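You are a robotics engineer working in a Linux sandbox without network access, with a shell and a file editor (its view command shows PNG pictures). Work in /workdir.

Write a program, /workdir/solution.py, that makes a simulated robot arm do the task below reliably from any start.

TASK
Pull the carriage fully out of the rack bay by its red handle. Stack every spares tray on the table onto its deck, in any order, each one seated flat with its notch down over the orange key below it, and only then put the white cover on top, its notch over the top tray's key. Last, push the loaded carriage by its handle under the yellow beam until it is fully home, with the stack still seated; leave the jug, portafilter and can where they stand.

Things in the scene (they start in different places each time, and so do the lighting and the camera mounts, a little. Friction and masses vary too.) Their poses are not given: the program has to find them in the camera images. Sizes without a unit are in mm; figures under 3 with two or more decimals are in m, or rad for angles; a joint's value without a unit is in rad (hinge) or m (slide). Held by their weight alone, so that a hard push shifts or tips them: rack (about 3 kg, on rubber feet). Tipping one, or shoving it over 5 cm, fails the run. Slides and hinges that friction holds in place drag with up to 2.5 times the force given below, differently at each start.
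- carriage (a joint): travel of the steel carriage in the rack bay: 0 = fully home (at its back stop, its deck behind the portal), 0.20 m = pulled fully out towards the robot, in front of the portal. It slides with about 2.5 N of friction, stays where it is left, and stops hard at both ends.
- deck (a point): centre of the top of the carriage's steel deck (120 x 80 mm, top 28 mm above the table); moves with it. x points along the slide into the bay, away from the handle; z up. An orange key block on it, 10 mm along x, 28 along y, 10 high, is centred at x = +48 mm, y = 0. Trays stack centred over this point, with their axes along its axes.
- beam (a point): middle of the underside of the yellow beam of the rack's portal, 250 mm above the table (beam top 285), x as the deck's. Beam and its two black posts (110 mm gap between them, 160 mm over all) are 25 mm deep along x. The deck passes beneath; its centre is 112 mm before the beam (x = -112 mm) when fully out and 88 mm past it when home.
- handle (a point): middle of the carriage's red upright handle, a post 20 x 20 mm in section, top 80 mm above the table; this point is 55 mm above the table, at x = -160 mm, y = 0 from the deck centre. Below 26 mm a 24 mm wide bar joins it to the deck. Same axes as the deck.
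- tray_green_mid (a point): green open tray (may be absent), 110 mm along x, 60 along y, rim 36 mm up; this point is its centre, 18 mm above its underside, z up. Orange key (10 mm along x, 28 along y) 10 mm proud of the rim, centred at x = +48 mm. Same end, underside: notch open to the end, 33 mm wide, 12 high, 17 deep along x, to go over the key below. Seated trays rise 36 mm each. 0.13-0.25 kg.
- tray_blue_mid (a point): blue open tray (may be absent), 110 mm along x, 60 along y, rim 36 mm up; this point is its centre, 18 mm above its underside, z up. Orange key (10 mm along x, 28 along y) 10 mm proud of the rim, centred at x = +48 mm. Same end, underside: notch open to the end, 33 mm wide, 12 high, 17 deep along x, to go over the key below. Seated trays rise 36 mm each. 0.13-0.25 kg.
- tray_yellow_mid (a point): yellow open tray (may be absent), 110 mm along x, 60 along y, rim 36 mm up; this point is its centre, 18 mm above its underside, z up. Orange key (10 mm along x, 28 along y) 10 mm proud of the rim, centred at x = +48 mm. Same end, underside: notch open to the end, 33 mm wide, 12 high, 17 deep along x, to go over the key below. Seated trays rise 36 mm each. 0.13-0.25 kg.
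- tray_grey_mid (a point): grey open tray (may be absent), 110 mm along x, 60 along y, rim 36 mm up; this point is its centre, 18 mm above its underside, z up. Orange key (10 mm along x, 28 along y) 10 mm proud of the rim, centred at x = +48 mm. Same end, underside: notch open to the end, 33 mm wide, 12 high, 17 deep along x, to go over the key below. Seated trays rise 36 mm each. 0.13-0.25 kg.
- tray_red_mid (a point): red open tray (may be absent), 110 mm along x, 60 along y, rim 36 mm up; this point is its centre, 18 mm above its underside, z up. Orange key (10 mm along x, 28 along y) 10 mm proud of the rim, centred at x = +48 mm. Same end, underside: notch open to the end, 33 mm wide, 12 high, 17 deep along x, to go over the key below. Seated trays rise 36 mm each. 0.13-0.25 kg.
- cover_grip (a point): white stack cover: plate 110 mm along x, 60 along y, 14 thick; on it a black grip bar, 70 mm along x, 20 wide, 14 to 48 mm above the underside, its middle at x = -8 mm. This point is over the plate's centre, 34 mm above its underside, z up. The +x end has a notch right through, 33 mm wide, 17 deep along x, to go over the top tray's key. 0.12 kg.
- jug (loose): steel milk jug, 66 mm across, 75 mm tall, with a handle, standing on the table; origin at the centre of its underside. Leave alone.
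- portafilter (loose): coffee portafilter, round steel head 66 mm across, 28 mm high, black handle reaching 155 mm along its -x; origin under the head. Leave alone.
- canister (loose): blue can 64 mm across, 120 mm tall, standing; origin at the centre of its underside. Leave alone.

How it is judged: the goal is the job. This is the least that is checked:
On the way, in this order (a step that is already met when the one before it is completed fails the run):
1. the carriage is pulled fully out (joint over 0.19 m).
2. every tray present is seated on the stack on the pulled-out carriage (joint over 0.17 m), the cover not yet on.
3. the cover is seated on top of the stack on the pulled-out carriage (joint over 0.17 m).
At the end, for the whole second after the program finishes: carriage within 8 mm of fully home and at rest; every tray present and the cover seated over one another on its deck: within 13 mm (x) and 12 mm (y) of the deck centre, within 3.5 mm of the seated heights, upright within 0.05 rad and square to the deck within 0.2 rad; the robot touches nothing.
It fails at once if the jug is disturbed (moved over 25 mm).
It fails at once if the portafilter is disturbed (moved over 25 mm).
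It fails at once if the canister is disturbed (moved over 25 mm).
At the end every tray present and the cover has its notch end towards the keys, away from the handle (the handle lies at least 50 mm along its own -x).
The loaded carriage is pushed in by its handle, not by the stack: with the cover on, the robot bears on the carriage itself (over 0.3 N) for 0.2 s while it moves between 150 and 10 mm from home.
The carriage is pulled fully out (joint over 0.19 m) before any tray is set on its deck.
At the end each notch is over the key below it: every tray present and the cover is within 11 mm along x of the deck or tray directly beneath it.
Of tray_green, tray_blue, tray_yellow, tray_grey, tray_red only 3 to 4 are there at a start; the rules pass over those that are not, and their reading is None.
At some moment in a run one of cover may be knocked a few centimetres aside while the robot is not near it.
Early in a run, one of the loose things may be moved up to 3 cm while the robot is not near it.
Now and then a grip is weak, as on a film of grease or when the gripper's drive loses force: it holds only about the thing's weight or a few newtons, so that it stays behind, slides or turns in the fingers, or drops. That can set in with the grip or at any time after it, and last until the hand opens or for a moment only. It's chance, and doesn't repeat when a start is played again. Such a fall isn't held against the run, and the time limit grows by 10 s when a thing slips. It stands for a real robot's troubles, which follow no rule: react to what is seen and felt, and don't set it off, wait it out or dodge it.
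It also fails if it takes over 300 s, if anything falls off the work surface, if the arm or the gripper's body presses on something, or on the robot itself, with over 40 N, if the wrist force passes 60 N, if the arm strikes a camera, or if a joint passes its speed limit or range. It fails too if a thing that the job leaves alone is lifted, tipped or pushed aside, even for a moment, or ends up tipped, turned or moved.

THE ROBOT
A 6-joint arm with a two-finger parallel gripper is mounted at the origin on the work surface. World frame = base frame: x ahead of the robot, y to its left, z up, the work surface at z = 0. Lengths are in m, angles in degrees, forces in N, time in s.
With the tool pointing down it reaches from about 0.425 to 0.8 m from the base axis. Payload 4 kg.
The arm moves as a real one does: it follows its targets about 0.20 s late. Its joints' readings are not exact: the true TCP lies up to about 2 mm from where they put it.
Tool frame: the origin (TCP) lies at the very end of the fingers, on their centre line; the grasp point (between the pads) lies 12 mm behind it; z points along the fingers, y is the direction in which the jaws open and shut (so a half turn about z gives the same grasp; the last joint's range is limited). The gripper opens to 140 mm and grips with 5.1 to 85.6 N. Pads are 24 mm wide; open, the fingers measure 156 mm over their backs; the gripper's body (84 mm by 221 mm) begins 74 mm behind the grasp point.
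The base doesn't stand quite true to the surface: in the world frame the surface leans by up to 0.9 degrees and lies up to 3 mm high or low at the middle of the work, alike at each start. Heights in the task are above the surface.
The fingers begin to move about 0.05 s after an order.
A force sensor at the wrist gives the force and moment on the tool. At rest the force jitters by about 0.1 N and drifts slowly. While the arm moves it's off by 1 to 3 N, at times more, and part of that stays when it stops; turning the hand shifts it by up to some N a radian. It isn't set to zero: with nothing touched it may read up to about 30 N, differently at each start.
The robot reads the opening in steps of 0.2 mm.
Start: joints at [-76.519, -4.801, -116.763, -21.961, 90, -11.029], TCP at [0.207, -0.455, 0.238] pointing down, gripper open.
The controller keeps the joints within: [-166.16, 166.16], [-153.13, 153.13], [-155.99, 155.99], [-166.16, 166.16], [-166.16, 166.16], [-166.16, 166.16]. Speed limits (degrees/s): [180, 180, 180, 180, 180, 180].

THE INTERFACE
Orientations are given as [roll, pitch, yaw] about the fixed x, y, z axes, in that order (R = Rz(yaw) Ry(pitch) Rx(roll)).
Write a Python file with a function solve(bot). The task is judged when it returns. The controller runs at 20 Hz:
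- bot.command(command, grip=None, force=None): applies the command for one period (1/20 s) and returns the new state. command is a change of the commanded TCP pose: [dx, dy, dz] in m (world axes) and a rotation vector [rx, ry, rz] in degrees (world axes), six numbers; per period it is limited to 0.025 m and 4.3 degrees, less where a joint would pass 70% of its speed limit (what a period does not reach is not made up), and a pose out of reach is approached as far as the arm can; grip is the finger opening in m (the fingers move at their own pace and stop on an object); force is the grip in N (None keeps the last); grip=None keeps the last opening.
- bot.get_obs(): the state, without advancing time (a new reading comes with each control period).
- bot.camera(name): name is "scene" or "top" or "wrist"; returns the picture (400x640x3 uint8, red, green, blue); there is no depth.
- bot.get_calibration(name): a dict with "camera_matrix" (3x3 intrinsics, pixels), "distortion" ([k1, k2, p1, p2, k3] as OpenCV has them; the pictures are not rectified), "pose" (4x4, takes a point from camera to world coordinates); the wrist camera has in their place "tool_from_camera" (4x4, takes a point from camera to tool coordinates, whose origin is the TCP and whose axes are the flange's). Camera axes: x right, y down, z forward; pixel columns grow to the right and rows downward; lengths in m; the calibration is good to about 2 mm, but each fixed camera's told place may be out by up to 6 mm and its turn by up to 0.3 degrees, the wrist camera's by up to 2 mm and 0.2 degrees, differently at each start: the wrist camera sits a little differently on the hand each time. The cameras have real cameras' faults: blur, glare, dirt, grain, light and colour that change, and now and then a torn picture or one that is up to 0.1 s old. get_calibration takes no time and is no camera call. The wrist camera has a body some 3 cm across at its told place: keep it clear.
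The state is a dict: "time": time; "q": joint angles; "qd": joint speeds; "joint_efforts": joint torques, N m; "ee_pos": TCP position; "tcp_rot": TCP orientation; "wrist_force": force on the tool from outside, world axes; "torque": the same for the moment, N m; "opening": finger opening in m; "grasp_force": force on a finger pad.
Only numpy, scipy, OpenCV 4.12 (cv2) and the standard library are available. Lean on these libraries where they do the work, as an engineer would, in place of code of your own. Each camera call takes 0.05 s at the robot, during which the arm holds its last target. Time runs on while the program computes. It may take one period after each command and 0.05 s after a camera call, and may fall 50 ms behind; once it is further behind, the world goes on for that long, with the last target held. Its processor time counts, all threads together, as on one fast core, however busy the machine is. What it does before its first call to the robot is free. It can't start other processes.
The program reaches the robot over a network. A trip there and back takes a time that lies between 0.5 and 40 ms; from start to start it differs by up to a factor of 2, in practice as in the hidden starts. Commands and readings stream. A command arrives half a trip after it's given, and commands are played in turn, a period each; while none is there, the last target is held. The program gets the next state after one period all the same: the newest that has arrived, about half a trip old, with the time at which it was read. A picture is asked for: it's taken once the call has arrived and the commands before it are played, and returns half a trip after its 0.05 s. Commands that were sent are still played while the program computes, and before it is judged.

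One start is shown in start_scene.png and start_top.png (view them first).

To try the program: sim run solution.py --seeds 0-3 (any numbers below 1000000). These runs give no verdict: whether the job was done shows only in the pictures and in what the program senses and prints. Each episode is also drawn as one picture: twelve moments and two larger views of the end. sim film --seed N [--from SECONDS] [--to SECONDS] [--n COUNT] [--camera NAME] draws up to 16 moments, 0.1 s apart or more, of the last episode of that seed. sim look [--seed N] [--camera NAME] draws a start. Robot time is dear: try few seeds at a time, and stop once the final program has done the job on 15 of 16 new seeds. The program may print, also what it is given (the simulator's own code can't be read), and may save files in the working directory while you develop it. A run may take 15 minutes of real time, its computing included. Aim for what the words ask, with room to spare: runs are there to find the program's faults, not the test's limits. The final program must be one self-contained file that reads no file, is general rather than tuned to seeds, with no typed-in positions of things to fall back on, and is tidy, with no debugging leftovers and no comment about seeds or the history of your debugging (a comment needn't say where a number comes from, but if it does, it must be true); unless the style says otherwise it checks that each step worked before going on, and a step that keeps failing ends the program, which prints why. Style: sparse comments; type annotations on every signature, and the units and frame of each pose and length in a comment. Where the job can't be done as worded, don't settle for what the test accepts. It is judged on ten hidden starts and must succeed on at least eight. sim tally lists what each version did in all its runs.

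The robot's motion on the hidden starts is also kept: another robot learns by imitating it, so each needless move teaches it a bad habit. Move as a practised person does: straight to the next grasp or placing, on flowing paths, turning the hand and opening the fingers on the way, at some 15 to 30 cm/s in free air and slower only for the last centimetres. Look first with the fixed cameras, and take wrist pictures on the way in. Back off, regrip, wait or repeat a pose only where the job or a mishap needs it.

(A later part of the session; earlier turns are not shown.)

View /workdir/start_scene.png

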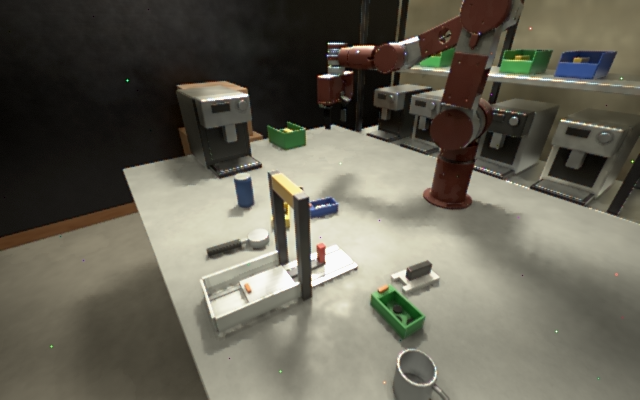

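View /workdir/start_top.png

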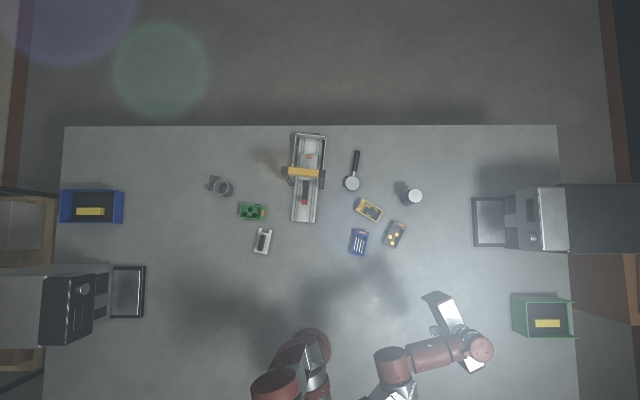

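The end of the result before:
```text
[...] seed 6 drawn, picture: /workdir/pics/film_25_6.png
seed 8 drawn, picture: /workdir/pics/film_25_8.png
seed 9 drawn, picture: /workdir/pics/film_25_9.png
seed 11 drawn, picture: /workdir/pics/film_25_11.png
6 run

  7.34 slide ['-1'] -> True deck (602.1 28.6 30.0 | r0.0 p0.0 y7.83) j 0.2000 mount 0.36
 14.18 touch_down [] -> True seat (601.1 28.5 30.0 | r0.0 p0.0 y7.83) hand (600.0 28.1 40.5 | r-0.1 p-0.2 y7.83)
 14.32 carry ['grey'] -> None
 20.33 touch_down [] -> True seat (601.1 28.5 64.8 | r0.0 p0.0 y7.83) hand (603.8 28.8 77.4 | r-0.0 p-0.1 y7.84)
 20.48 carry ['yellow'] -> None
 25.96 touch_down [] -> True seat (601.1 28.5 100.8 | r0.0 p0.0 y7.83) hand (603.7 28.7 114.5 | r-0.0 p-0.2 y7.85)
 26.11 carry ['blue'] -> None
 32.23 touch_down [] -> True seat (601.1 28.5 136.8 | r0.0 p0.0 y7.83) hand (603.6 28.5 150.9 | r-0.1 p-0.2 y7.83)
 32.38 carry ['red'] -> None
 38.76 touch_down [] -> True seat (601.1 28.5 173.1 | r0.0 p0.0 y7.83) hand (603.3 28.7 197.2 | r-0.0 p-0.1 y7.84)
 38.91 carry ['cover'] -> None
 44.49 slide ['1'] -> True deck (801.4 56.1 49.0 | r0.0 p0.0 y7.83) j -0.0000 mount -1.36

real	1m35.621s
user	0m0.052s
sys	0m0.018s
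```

```bash
cd /workdir; for s in 1 4 6 8 11; do echo == $s; grep -E "see_|slide|touch|take_h|survey|refine|landed" runs/s$s.txt | grep -v "see_held\|see_loose" | cut -c1-150; done
cat > dev/ends.py <<'E'
import sys,pickle,cv2,numpy as np
B=[]
for s in sys.argv[1:]:
    e=pickle.load(open(f'runs/s{s}.pkl','rb'))['end']
    a=cv2.resize(e['scene'][160:340,190:370],None,fx=2,fy=2,interpolation=cv2.INTER_CUBIC);b=cv2.resize(e['top'][110:230,290:350],None,fx=3,fy=3,interpolation=cv2.INTER_CUBIC)
    im=np.hstack([np.clip(x*(120/np.median(x)),0,255).astype('u1') for x in(a,b)])[...,::-1].copy();cv2.putText(im,s,(5,25),0,.9,(0,255,255),2);B.append(im)
w=3 if len(B)<10 else 4
while len(B)%w: B.append(B[0]*0)
cv2.imwrite('e.png',np.vstack([np.hstack(B[i:i+w]) for i in range(0,len(B),w)]))
E
python3 dev/ends.py 1 4 6 8 9 11
```

View /workdir/e.png

```text
== 1
  0.00 survey [] -> None deck (781.3 61.4 28.0 | r0.0 p0.0 y8.00) j 0.0130 mount 0.36
  3.73 see_carriage [] -> (784.6 54.8 21.6 | r0.0 p0.0 y7.53)
  4.61 see_carriage [] -> (785.2 54.6 19.5 | r0.0 p0.0 y7.74)
  5.04 take_handle [] -> True deck (785.2 54.6 19.5 | r0.0 p0.0 y7.74) j 0.0130 mount 0.36
  7.34 see_carriage [] -> (601.5 34.1 30.0 | r0.0 p0.0 y9.22)
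  7.34 slide ['-1'] -> True deck (602.1 28.6 30.0 | r0.0 p0.0 y7.83) j 0.2000 mount 0.36
  9.60     pic7 refine ['grey'] [0.34] (494.4 -374.4 -12.3 | r-0.0 p0.1 y56.47) 0.016s
 10.73     pic8 refine ['grey'] [0.59] (-1.1 -0.3 -22.5 | r-0.4 p4.2 y-0.00) 0.012s
 12.52     pic9 refine ['grey'] [0.43] (3.0 1.8 -14.5 | r-0.2 p1.8 y0.16) 0.012s
 12.52     pic10 refine ['grey'] [0.57] (2.5 2.0 -12.5 | r-0.2 p2.3 y-0.19) 0.018s
 14.18 touch_down [] -> True seat (601.1 28.5 30.0 | r0.0 p0.0 y7.83) hand (600.0 28.1 40.5 | r-0.1 p-0.2 y7.83)
 14.18 PRINT grey landed True -2.1
 14.32     pic11 refine ['grey'] [0.70] (603.6 30.5 27.6 | r0.0 p1.3 y7.81) 0.016s
 16.43     pic13 refine ['yellow'] [0.76] (598.7 -250.2 2.1 | r0.0 p-0.2 y-83.73) 0.019s
 17.57     pic14 refine ['yellow'] [0.73] (-1.4 2.0 -10.6 | r-0.0 p1.2 y0.06) 0.016s
 18.95     pic15 refine ['yellow'] [0.70] (-1.8 1.1 -12.7 | r0.0 p1.3 y0.23) 0.015s
 20.33 touch_down [] -> True seat (601.1 28.5 64.8 | r0.0 p0.0 y7.83) hand (603.8 28.8 77.4 | r-0.0 p-0.1 y7.84)
 20.33 PRINT yellow landed True -0.0
 20.48     pic16 refine ['yellow'] [0.73] (602.6 29.3 63.6 | r-0.2 p1.4 y7.96) 0.015s
 22.23     pic18 refine ['blue'] [0.76] (459.7 225.2 -1.0 | r0.1 p-0.1 y-38.76) 0.014s
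 23.46     pic19 refine ['blue'] [0.77] (-0.9 1.3 -13.3 | r0.2 p0.6 y0.09) 0.012s
 24.53     pic20 refine ['blue'] [0.63] (-1.2 0.4 -13.7 | r0.0 p1.0 y-0.19) 0.019s
 25.96 touch_down [] -> True seat (601.1 28.5 100.8 | r0.0 p0.0 y7.83) hand (603.7 28.7 114.5 | r-0.0 p-0.2 y7.85)
 25.96 PRINT blue landed True 0.0
 26.11     pic21 refine ['blue'] [0.77] (602.5 28.7 100.7 | r-0.1 p1.9 y7.86) 0.018s
 28.21     pic23 refine ['red'] [0.66] (589.9 257.2 1.6 | r-0.5 p0.7 y106.10) 0.016s
 29.38     pic24 refine ['red'] [0.77] (-1.7 0.4 -10.9 | r-0.3 p4.0 y-0.13) 0.015s
 30.86     pic25 refine ['red'] [0.63] (-1.2 0.3 -13.6 | r-0.1 p3.2 y-0.07) 0.012s
 32.23 touch_down [] -> True seat (601.1 28.5 136.8 | r0.0 p0.0 y7.83) hand (603.6 28.5 150.9 | r-0.1 p-0.2 y7.83)
 32.23 PRINT red landed True 0.6
 32.38     pic26 refine ['red'] [0.57] (603.6 28.4 137.2 | r-0.4 p2.3 y7.93) 0.013s
 34.63     pic28 refine ['cover'] [0.79] (498.0 371.0 1.8 | r-0.1 p0.1 y-77.66) 0.015s
 35.86     pic29 refine ['cover'] [0.72] (1.1 0.1 -22.8 | r0.2 p-1.1 y0.35) 0.012s
 37.38     pic30 refine ['cover'] [0.58] (-1.4 -0.2 -24.1 | r-0.1 p0.7 y0.73) 0.014s
 38.76 touch_down [] -> True seat (601.1 28.5 173.1 | r0.0 p0.0 y7.83) hand (603.3 28.7 197.2 | r-0.0 p-0.1 y7.84)
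 38.76 PRINT cover landed True 0.0
 38.91     pic31 refine ['cover'] [0.65] (603.1 28.7 173.1 | r0.4 p0.3 y7.91) 0.012s
 40.63 see_carriage [] -> (599.8 29.8 25.8 | r0.0 p0.0 y8.07)
 41.46 see_carriage [] -> (608.0 30.4 41.7 | r0.0 p0.0 y8.55)
 41.89 take_handle [] -> True deck (608.0 30.4 41.7 | r0.0 p0.0 y8.55) j 0.1939 mount -1.36
 44.49 see_carriage [] -> (802.6 47.9 49.0 | r0.0 p0.0 y3.19)
 44.49 slide ['1'] -> True deck (801.4 56.1 49.0 | r0.0 p0.0 y7.83) j -0.0000 mount -1.36
== 4
  0.00 survey [] -> None deck (781.4 -22.8 28.0 | r0.0 p0.0 y-8.00) j 0.0260 mount 0.36
  3.64 see_carriage [] -> (787.2 -12.1 17.0 | r0.0 p0.0 y-5.85)
  4.53 see_carriage [] -> (783.5 -18.4 19.6 | r0.0 p0.0 y-7.01)
  4.97 take_handle [] -> True deck (783.5 -18.4 19.6 | r0.0 p0.0 y-7.01) j 0.0260 mount 0.36
  6.97 see_carriage [] -> (625.3 1.4 14.2 | r0.0 p0.0 y-6.59)
  6.97 slide ['-1'] -> False deck (625.1 0.6 14.2 | r0.0 p0.0 y-7.06) j 0.1855 mount 0.36
  7.80 see_carriage [] -> (613.6 1.2 21.9 | r0.0 p0.0 y-7.42)
  8.63 see_carriage [] -> (616.4 2.2 14.2 | r0.0 p0.0 y-6.65)
  9.07 take_handle [] -> True deck (616.4 2.2 14.2 | r0.0 p0.0 y-6.65) j 0.1943 mount 0.36
 10.38 see_carriage [] -> (608.9 2.9 17.9 | r0.0 p0.0 y-6.54)
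 10.38 slide ['-1'] -> True deck (608.9 2.9 17.9 | r0.0 p0.0 y-6.54) j 0.2000 mount 0.36
 12.64     pic10 refine ['green'] [0.76] (487.6 404.6 -4.1 | r0.1 p0.4 y85.18) 0.020s
 13.78     pic11 refine ['green'] [0.83] (-0.8 0.6 -15.5 | r-0.1 p1.9 y-0.07) 0.017s
 15.57     pic12 refine ['green'] [0.87] (-1.0 0.1 -15.2 | r-0.1 p2.3 y0.05) 0.019s
 16.55 touch_down [] -> True seat (607.9 3.0 17.9 | r0.0 p0.0 y-6.54) hand (611.1 3.1 43.0 | r-0.0 p-0.3 y-6.50)
 16.55 PRINT green landed True 9.9
 16.75     pic13 refine ['green'] [0.87] (613.0 3.3 28.3 | r-0.0 p1.4 y-6.30) 0.012s
 18.57     pic15 refine ['red'] [0.78] (458.8 223.8 -3.3 | r-0.1 p0.1 y-0.12) 0.017s
 19.76     pic16 refine ['red'] [0.80] (-3.0 0.2 -12.8 | r-0.2 p3.4 y-0.13) 0.016s
 20.95     pic17 refine ['red'] [0.77] (-3.3 -0.1 -15.5 | r-0.4 p4.8 y-0.12) 0.020s
 21.98 touch_down [] -> True seat (607.9 3.0 59.9 | r0.0 p0.0 y-6.54) hand (611.9 2.9 81.6 | r-0.0 p-0.0 y-6.52)
 21.98 PRINT red landed True 6.3
 22.18     pic18 refine ['red'] [0.67] (611.5 3.1 60.2 | r-0.1 p-0.1 y-6.63) 0.012s
 23.96     pic20 refine ['grey'] [0.32] (600.7 261.7 -5.8 | r0.3 p1.2 y47.36) 0.019s
 25.09     pic21 refine ['grey'] [0.73] (0.3 0.1 -15.1 | r-0.0 p3.0 y-0.11) 0.017s
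 26.27     pic22 refine ['grey'] [0.73] (0.5 0.0 -15.2 | r-0.1 p3.1 y-0.29) 0.012s
 27.72 touch_down [] -> True seat (607.9 3.0 99.6 | r0.0 p0.0 y-6.54) hand (608.9 3.0 115.1 | r-0.0 p-0.2 y-6.54)
 27.72 PRINT grey landed True 0.2
 27.92     pic23 refine ['grey'] [0.77] (610.5 2.8 98.6 | r-0.1 p1.9 y-6.80) 0.015s
 30.23     pic25 refine ['cover'] [0.74] (492.8 -377.3 -5.8 | r-0.4 p-0.2 y-34.66) 0.016s
 31.48     pic26 refine ['cover'] [0.61] (-1.4 0.1 -23.3 | r0.2 p-0.5 y-0.18) 0.016s
 33.16     pic27 refine ['cover'] [0.61] (-3.6 0.0 -23.1 | r-0.3 p1.9 y-0.40) 0.012s
 34.54 touch_down [] -> True seat (607.9 3.0 135.8 | r0.0 p0.0 y-6.54) hand (612.1 2.6 158.5 | r-0.0 p-0.0 y-6.54)
 34.54 PRINT cover landed True -0.3
 34.74     pic28 refine ['cover'] [0.58] (613.0 1.7 129.2 | r-1.0 p-3.8 y-5.59) 0.016s
 36.23 see_carriage [] -> (608.4 1.8 23.6 | r0.0 p0.0 y-7.08)
 37.07 see_carriage [] -> (620.4 0.9 14.0 | r0.0 p0.0 y-6.62)
 37.50 take_handle [] -> True deck (620.4 0.9 14.0 | r0.0 p0.0 y-6.62) j 0.1883 mount -0.14
 40.10 see_carriage [] -> (801.3 -20.9 21.3 | r0.0 p0.0 y-7.01)
 40.10 slide ['1'] -> True deck (801.4 -20.8 21.3 | r0.0 p0.0 y-6.81) j 0.0000 mount -0.14
== 6
  0.00 survey [] -> None deck (754.0 -16.0 28.0 | r0.0 p0.0 y-1.30) j 0.0470 mount 0.36
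  3.62 see_carriage [] -> (754.0 -13.1 21.1 | r0.0 p0.0 y-1.88)
  4.51 see_carriage [] -> (752.8 -14.2 24.1 | r0.0 p0.0 y-2.23)
  4.93 take_handle [] -> True deck (752.8 -14.2 24.1 | r0.0 p0.0 y-2.23) j 0.0470 mount 0.36
  6.88 see_carriage [] -> (616.3 -9.4 25.9 | r0.0 p0.0 y-2.20)
  6.88 slide ['-1'] -> False deck (616.3 -8.7 25.9 | r0.0 p0.0 y-2.02) j 0.1835 mount 0.36
  7.77 see_carriage [] -> (601.3 -9.2 24.4 | r0.0 p0.0 y-2.55)
  8.60 see_carriage [] -> (612.1 -9.0 26.1 | r0.0 p0.0 y-2.22)
  9.03 take_handle [] -> True deck (612.1 -9.0 26.1 | r0.0 p0.0 y-2.22) j 0.1878 mount 0.36
 10.03 see_carriage [] -> (596.2 -7.8 17.5 | r0.0 p0.0 y-2.06)
 10.03 slide ['-1'] -> True deck (596.2 -7.8 17.5 | r0.0 p0.0 y-2.06) j 0.2000 mount 0.36
 12.29     pic10 refine ['blue'] [0.78] (502.4 384.3 -2.3 | r0.2 p0.2 y-112.64) 0.020s
 13.43     pic11 refine ['blue'] [0.93] (-0.3 0.0 -11.9 | r0.1 p2.4 y-0.01) 0.022s
 15.26     pic12 refine ['blue'] [0.67] (-0.9 0.1 -12.0 | r0.2 p3.1 y-0.10) 0.016s
 16.13 touch_down [] -> True seat (595.2 -7.8 17.5 | r0.0 p0.0 y-2.06) hand (597.6 -7.7 42.8 | r-0.1 p-0.2 y-2.07)
 16.13 PRINT blue landed True 13.2
 16.28     pic13 refine ['blue'] [0.77] (595.8 -7.6 26.7 | r0.0 p3.3 y-2.05) 0.015s
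 18.59     pic15 refine ['green'] [0.82] (492.5 -384.4 -0.4 | r-0.0 p0.3 y41.18) 0.016s
 19.73     pic16 refine ['green'] [0.77] (-0.6 -0.0 -10.3 | r0.0 p1.8 y0.23) 0.012s
 21.50     pic17 refine ['green'] [0.63] (-0.7 -0.1 -10.6 | r0.1 p1.9 y0.37) 0.019s
 22.58 touch_down [] -> True seat (595.2 -7.8 61.4 | r0.0 p0.0 y-2.06) hand (596.6 -8.2 76.6 | r-0.1 p-0.0 y-2.08)
 22.58 PRINT green landed True 4.5
 22.73     pic18 refine ['green'] [0.70] (596.5 -8.0 64.4 | r0.0 p1.5 y-1.96) 0.012s
 24.84     pic20 refine ['yellow'] [0.84] (463.3 222.0 -5.5 | r0.1 p-0.2 y-104.74) 0.016s
 26.07     pic21 refine ['yellow'] [0.73] (-0.0 0.1 -10.6 | r0.0 p3.8 y0.97) 0.020s
 27.75     pic22 refine ['yellow'] [0.53] (0.6 -0.2 -14.5 | r-0.1 p5.1 y0.20) 0.015s
 28.78 touch_down [] -> True seat (595.2 -7.8 100.2 | r0.0 p0.0 y-2.06) hand (595.4 -7.7 120.9 | r-0.0 p-0.1 y-2.06)
 28.78 PRINT yellow landed True 6.2
 28.93     pic23 refine ['yellow'] [0.63] (597.8 -8.1 101.4 | r0.0 p1.4 y-1.88) 0.019s
 30.78     pic25 refine ['red'] [0.72] (592.7 242.9 -6.4 | r-0.2 p0.7 y60.16) 0.012s
 31.97     pic26 refine ['red'] [0.86] (-4.9 -0.0 -10.9 | r-0.1 p3.9 y-0.57) 0.016s
 33.25     pic27 refine ['red'] [0.82] (-4.5 -0.1 -11.8 | r-0.1 p3.4 y-0.63) 0.014s
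 34.73 touch_down [] -> True seat (595.2 -7.8 139.9 | r0.0 p0.0 y-2.06) hand (601.1 -8.1 151.2 | r-0.0 p-0.2 y-2.06)
 34.73 PRINT red landed True -0.5
 34.88     pic28 refine ['red'] [0.55] (598.3 -8.1 138.3 | r-0.1 p1.8 y-2.51) 0.012s
 36.93     pic30 refine ['cover'] [0.74] (455.9 -165.3 2.3 | r-0.3 p0.3 y-82.94) 0.016s
 38.27     pic31 refine ['cover'] [0.91] (-0.0 -0.3 -19.9 | r0.2 p-0.3 y0.08) 0.012s
 39.89     pic32 refine ['cover'] [0.65] (-2.3 0.2 -21.1 | r0.3 p1.6 y0.15) 0.011s
 41.42 touch_down [] -> True seat (595.2 -7.8 175.6 | r0.0 p0.0 y-2.06) hand (598.7 -8.0 195.3 | r-0.0 p-0.2 y-2.06)
 41.42 PRINT cover landed True -1.3
 41.57     pic33 refine ['cover'] [0.52] (598.2 -7.3 173.1 | r0.6 p0.2 y-2.62) 0.012s
 43.46 see_carriage [] -> (595.6 -8.6 23.8 | r0.0 p0.0 y-2.63)
 44.29 see_carriage [] -> (599.0 -8.2 19.5 | r0.0 p0.0 y-2.34)
 44.72 take_handle [] -> True deck (599.0 -8.2 19.5 | r0.0 p0.0 y-2.34) j 0.1972 mount 0.47
 47.07 see_carriage [] -> (793.4 -14.8 22.7 | r0.0 p0.0 y-2.25)
 47.07 slide ['1'] -> True deck (793.4 -14.6 22.7 | r0.0 p0.0 y-2.09) j 0.0000 mount 0.47
== 8
  0.00 survey [] -> None deck (754.8 41.4 28.0 | r0.0 p0.0 y5.30) j 0.0410 mount 0.36
  3.62 see_carriage [] -> (752.8 45.8 22.5 | r0.0 p0.0 y5.48)
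  4.47 see_carriage [] -> (752.0 46.3 24.2 | r0.0 p0.0 y5.47)
  4.91 take_handle [] -> True deck (752.0 46.3 24.2 | r0.0 p0.0 y5.47) j 0.0410 mount 0.36
  6.96 see_carriage [] -> (595.1 30.8 27.3 | r0.0 p0.0 y4.81)
  6.96 slide ['-1'] -> True deck (595.0 30.4 27.3 | r0.0 p0.0 y5.14) j 0.2000 mount 0.36
  9.25     pic7 refine ['green'] [0.80] (485.6 -377.2 2.2 | r0.3 p0.3 y-90.14) 0.015s
 10.44     pic8 refine ['green'] [0.83] (0.4 1.2 -10.2 | r0.1 p0.6 y-0.02) 0.012s
 12.23     pic9 refine ['green'] [0.77] (-0.2 0.8 -11.3 | r0.2 p1.1 y0.02) 0.016s
 13.53 touch_down [] -> True seat (594.0 30.3 27.3 | r0.0 p0.0 y5.14) hand (595.4 30.2 40.4 | r-0.0 p-0.1 y5.14)
 13.53 PRINT green landed True 1.8
 13.72     pic10 refine ['green'] [0.73] (596.0 31.2 27.8 | r0.3 p0.8 y4.77) 0.020s
 16.07     pic12 refine ['yellow'] [0.84] (484.2 383.7 -0.1 | r0.0 p-0.3 y-55.87) 0.015s
 17.31     pic13 refine ['yellow'] [0.77] (-2.1 0.7 -12.0 | r0.0 p2.1 y-0.21) 0.016s
 18.90     pic14 refine ['yellow'] [0.80] (-2.5 0.2 -13.2 | r-0.0 p2.2 y-0.45) 0.018s
 20.19 touch_down [] -> True seat (594.0 30.3 64.4 | r0.0 p0.0 y5.14) hand (597.5 30.6 79.3 | r-0.0 p-0.1 y5.15)
 20.19 PRINT yellow landed True 1.7
 20.39     pic15 refine ['yellow'] [0.60] (595.6 31.2 63.0 | r0.4 p0.9 y4.88) 0.012s
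 22.23     pic17 refine ['blue'] [0.80] (457.9 216.4 -6.4 | r0.2 p-0.1 y-72.80) 0.012s
 23.52     pic18 refine ['blue'] [0.93] (0.5 0.2 -12.5 | r0.1 p2.1 y0.11) 0.012s
 24.87     pic19 refine ['blue'] [0.87] (0.2 0.1 -13.2 | r-0.0 p2.4 y-0.13) 0.012s
 26.26 touch_down [] -> True seat (594.0 30.3 101.4 | r0.0 p0.0 y5.14) hand (594.7 30.4 114.8 | r-0.0 p-0.1 y5.15)
 26.26 PRINT blue landed True 0.2
 26.46     pic20 refine ['blue'] [0.70] (595.3 31.2 99.6 | r0.5 p2.0 y4.86) 0.016s
 28.45     pic22 refine ['cover'] [0.92] (593.4 -252.2 1.1 | r-0.5 p0.6 y26.37) 0.016s
 29.69     pic23 refine ['cover'] [0.78] (-0.6 -0.4 -23.2 | r-0.3 p0.2 y0.51) 0.016s
 30.93     pic24 refine ['cover'] [0.59] (-0.6 2.1 -13.7 | r0.6 p2.7 y-1.12) 0.019s
 31.98 touch_down [] -> True seat (594.0 30.3 137.5 | r0.0 p0.0 y5.14) hand (596.3 30.0 159.3 | r-0.1 p-0.2 y5.13)
 31.98 PRINT cover landed True 8.1
 32.17     pic25 refine ['cover'] [0.48] (597.8 32.9 137.4 | r2.8 p-0.7 y2.61) 0.015s
 33.62 see_carriage [] -> (594.9 28.7 24.2 | r0.0 p0.0 y4.43)
 34.48 see_carriage [] -> (599.5 30.7 34.3 | r0.0 p0.0 y5.02)
 34.92 take_handle [] -> True deck (599.5 30.7 34.3 | r0.0 p0.0 y5.02) j 0.1955 mount -0.53
 37.62 see_carriage [] -> (793.1 47.7 24.9 | r0.0 p0.0 y4.93)
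 37.62 slide ['1'] -> True deck (793.0 48.1 24.9 | r0.0 p0.0 y5.17) j -0.0000 mount -0.53
== 11
  0.00 survey [] -> None deck (771.2 -26.9 28.0 | r0.0 p0.0 y-8.00) j 0.0099 mount 0.36
  3.60 see_carriage [] -> (781.0 -23.4 21.3 | r0.0 p0.0 y-6.82)
  4.53 see_carriage [] -> (779.6 -26.0 18.6 | r0.0 p0.0 y-8.12)
  4.96 take_handle [] -> True deck (779.6 -26.0 18.6 | r0.0 p0.0 y-8.12) j 0.0099 mount 0.36
  7.31 see_carriage [] -> (589.5 0.3 21.9 | r0.0 p0.0 y-8.20)
  7.31 slide ['-1'] -> True deck (589.6 1.1 21.9 | r0.0 p0.0 y-7.95) j 0.2000 mount 0.36
  9.41     pic7 refine ['blue'] [0.74] (484.1 366.4 -3.2 | r-0.2 p0.5 y37.44) 0.020s
 10.53     pic8 refine ['blue'] [0.97] (-0.9 -0.3 -13.0 | r-0.1 p2.1 y0.23) 0.012s
 12.17     pic9 refine ['blue'] [0.80] (-1.9 -0.1 -13.9 | r-0.1 p3.4 y0.15) 0.016s
 13.20 touch_down [] -> True seat (588.7 1.3 21.9 | r0.0 p0.0 y-7.95) hand (591.8 1.1 42.6 | r-0.0 p-0.1 y-7.92)
 13.20 PRINT blue landed True 6.7
 13.35     pic10 refine ['blue'] [0.73] (592.8 1.3 27.6 | r-0.1 p1.5 y-8.11) 0.016s
 15.55     pic12 refine ['green'] [0.80] (595.1 -249.2 -2.1 | r-0.1 p0.0 y102.53) 0.016s
 16.68     pic13 refine ['green'] [0.90] (-0.0 -0.2 -12.5 | r-0.2 p1.6 y0.43) 0.016s
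 18.31     pic14 refine ['green'] [0.73] (-0.7 0.1 -13.3 | r-0.1 p2.3 y0.49) 0.012s
 19.48 touch_down [] -> True seat (588.7 1.3 62.0 | r0.0 p0.0 y-7.95) hand (589.9 1.1 77.6 | r-0.0 p-0.0 y-7.96)
 19.48 PRINT green landed True 2.3
 19.63     pic15 refine ['green'] [0.77] (591.4 1.5 61.8 | r-0.0 p0.6 y-7.91) 0.015s
 21.33     pic17 refine ['red'] [0.78] (469.9 206.5 -4.7 | r-0.1 p0.3 y-33.50) 0.016s
 22.52     pic18 refine ['red'] [0.83] (-2.7 0.0 -12.5 | r-0.0 p3.9 y0.02) 0.012s
 23.74     pic19 refine ['red'] [0.70] (-2.2 -0.1 -13.7 | r-0.2 p3.0 y-0.22) 0.016s
 25.02 touch_down [] -> True seat (588.7 1.3 99.4 | r0.0 p0.0 y-7.95) hand (592.1 1.1 114.7 | r0.0 p-0.1 y-7.94)
 25.02 PRINT red landed True 1.7
 25.17     pic20 refine ['red'] [0.57] (591.6 1.1 99.4 | r-0.3 p1.4 y-8.04) 0.016s
 27.22     pic22 refine ['cover'] [0.82] (604.5 249.5 -8.2 | r0.2 p0.3 y84.64) 0.012s
 28.45     pic23 refine ['cover'] [0.60] (-0.6 0.2 -25.0 | r0.1 p-1.0 y0.02) 0.016s
 29.82     pic24 refine ['cover'] [0.61] (-2.4 -0.4 -23.3 | r0.1 p1.2 y0.19) 0.016s
 31.15 touch_down [] -> True seat (588.7 1.3 136.4 | r0.0 p0.0 y-7.95) hand (592.5 0.8 161.1 | r-0.0 p-0.2 y-7.95)
 31.15 PRINT cover landed True 1.5
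 31.30     pic25 refine ['cover'] [0.60] (591.4 1.2 132.8 | r0.2 p-0.8 y-8.38) 0.012s
 32.73 see_carriage [] -> (586.6 0.8 17.6 | r0.0 p0.0 y-7.97)
 33.57 see_carriage [] -> (600.2 -1.6 15.2 | r0.0 p0.0 y-8.40)
 33.99 take_handle [] -> True deck (600.2 -1.6 15.2 | r0.0 p0.0 y-8.40) j 0.1891 mount 0.43
 36.49 see_carriage [] -> (785.5 -26.7 21.2 | r0.0 p0.0 y-8.29)
 36.49 slide ['1'] -> True deck (785.7 -26.4 21.2 | r0.0 p0.0 y-7.94) j 0.0000 mount 0.43
```

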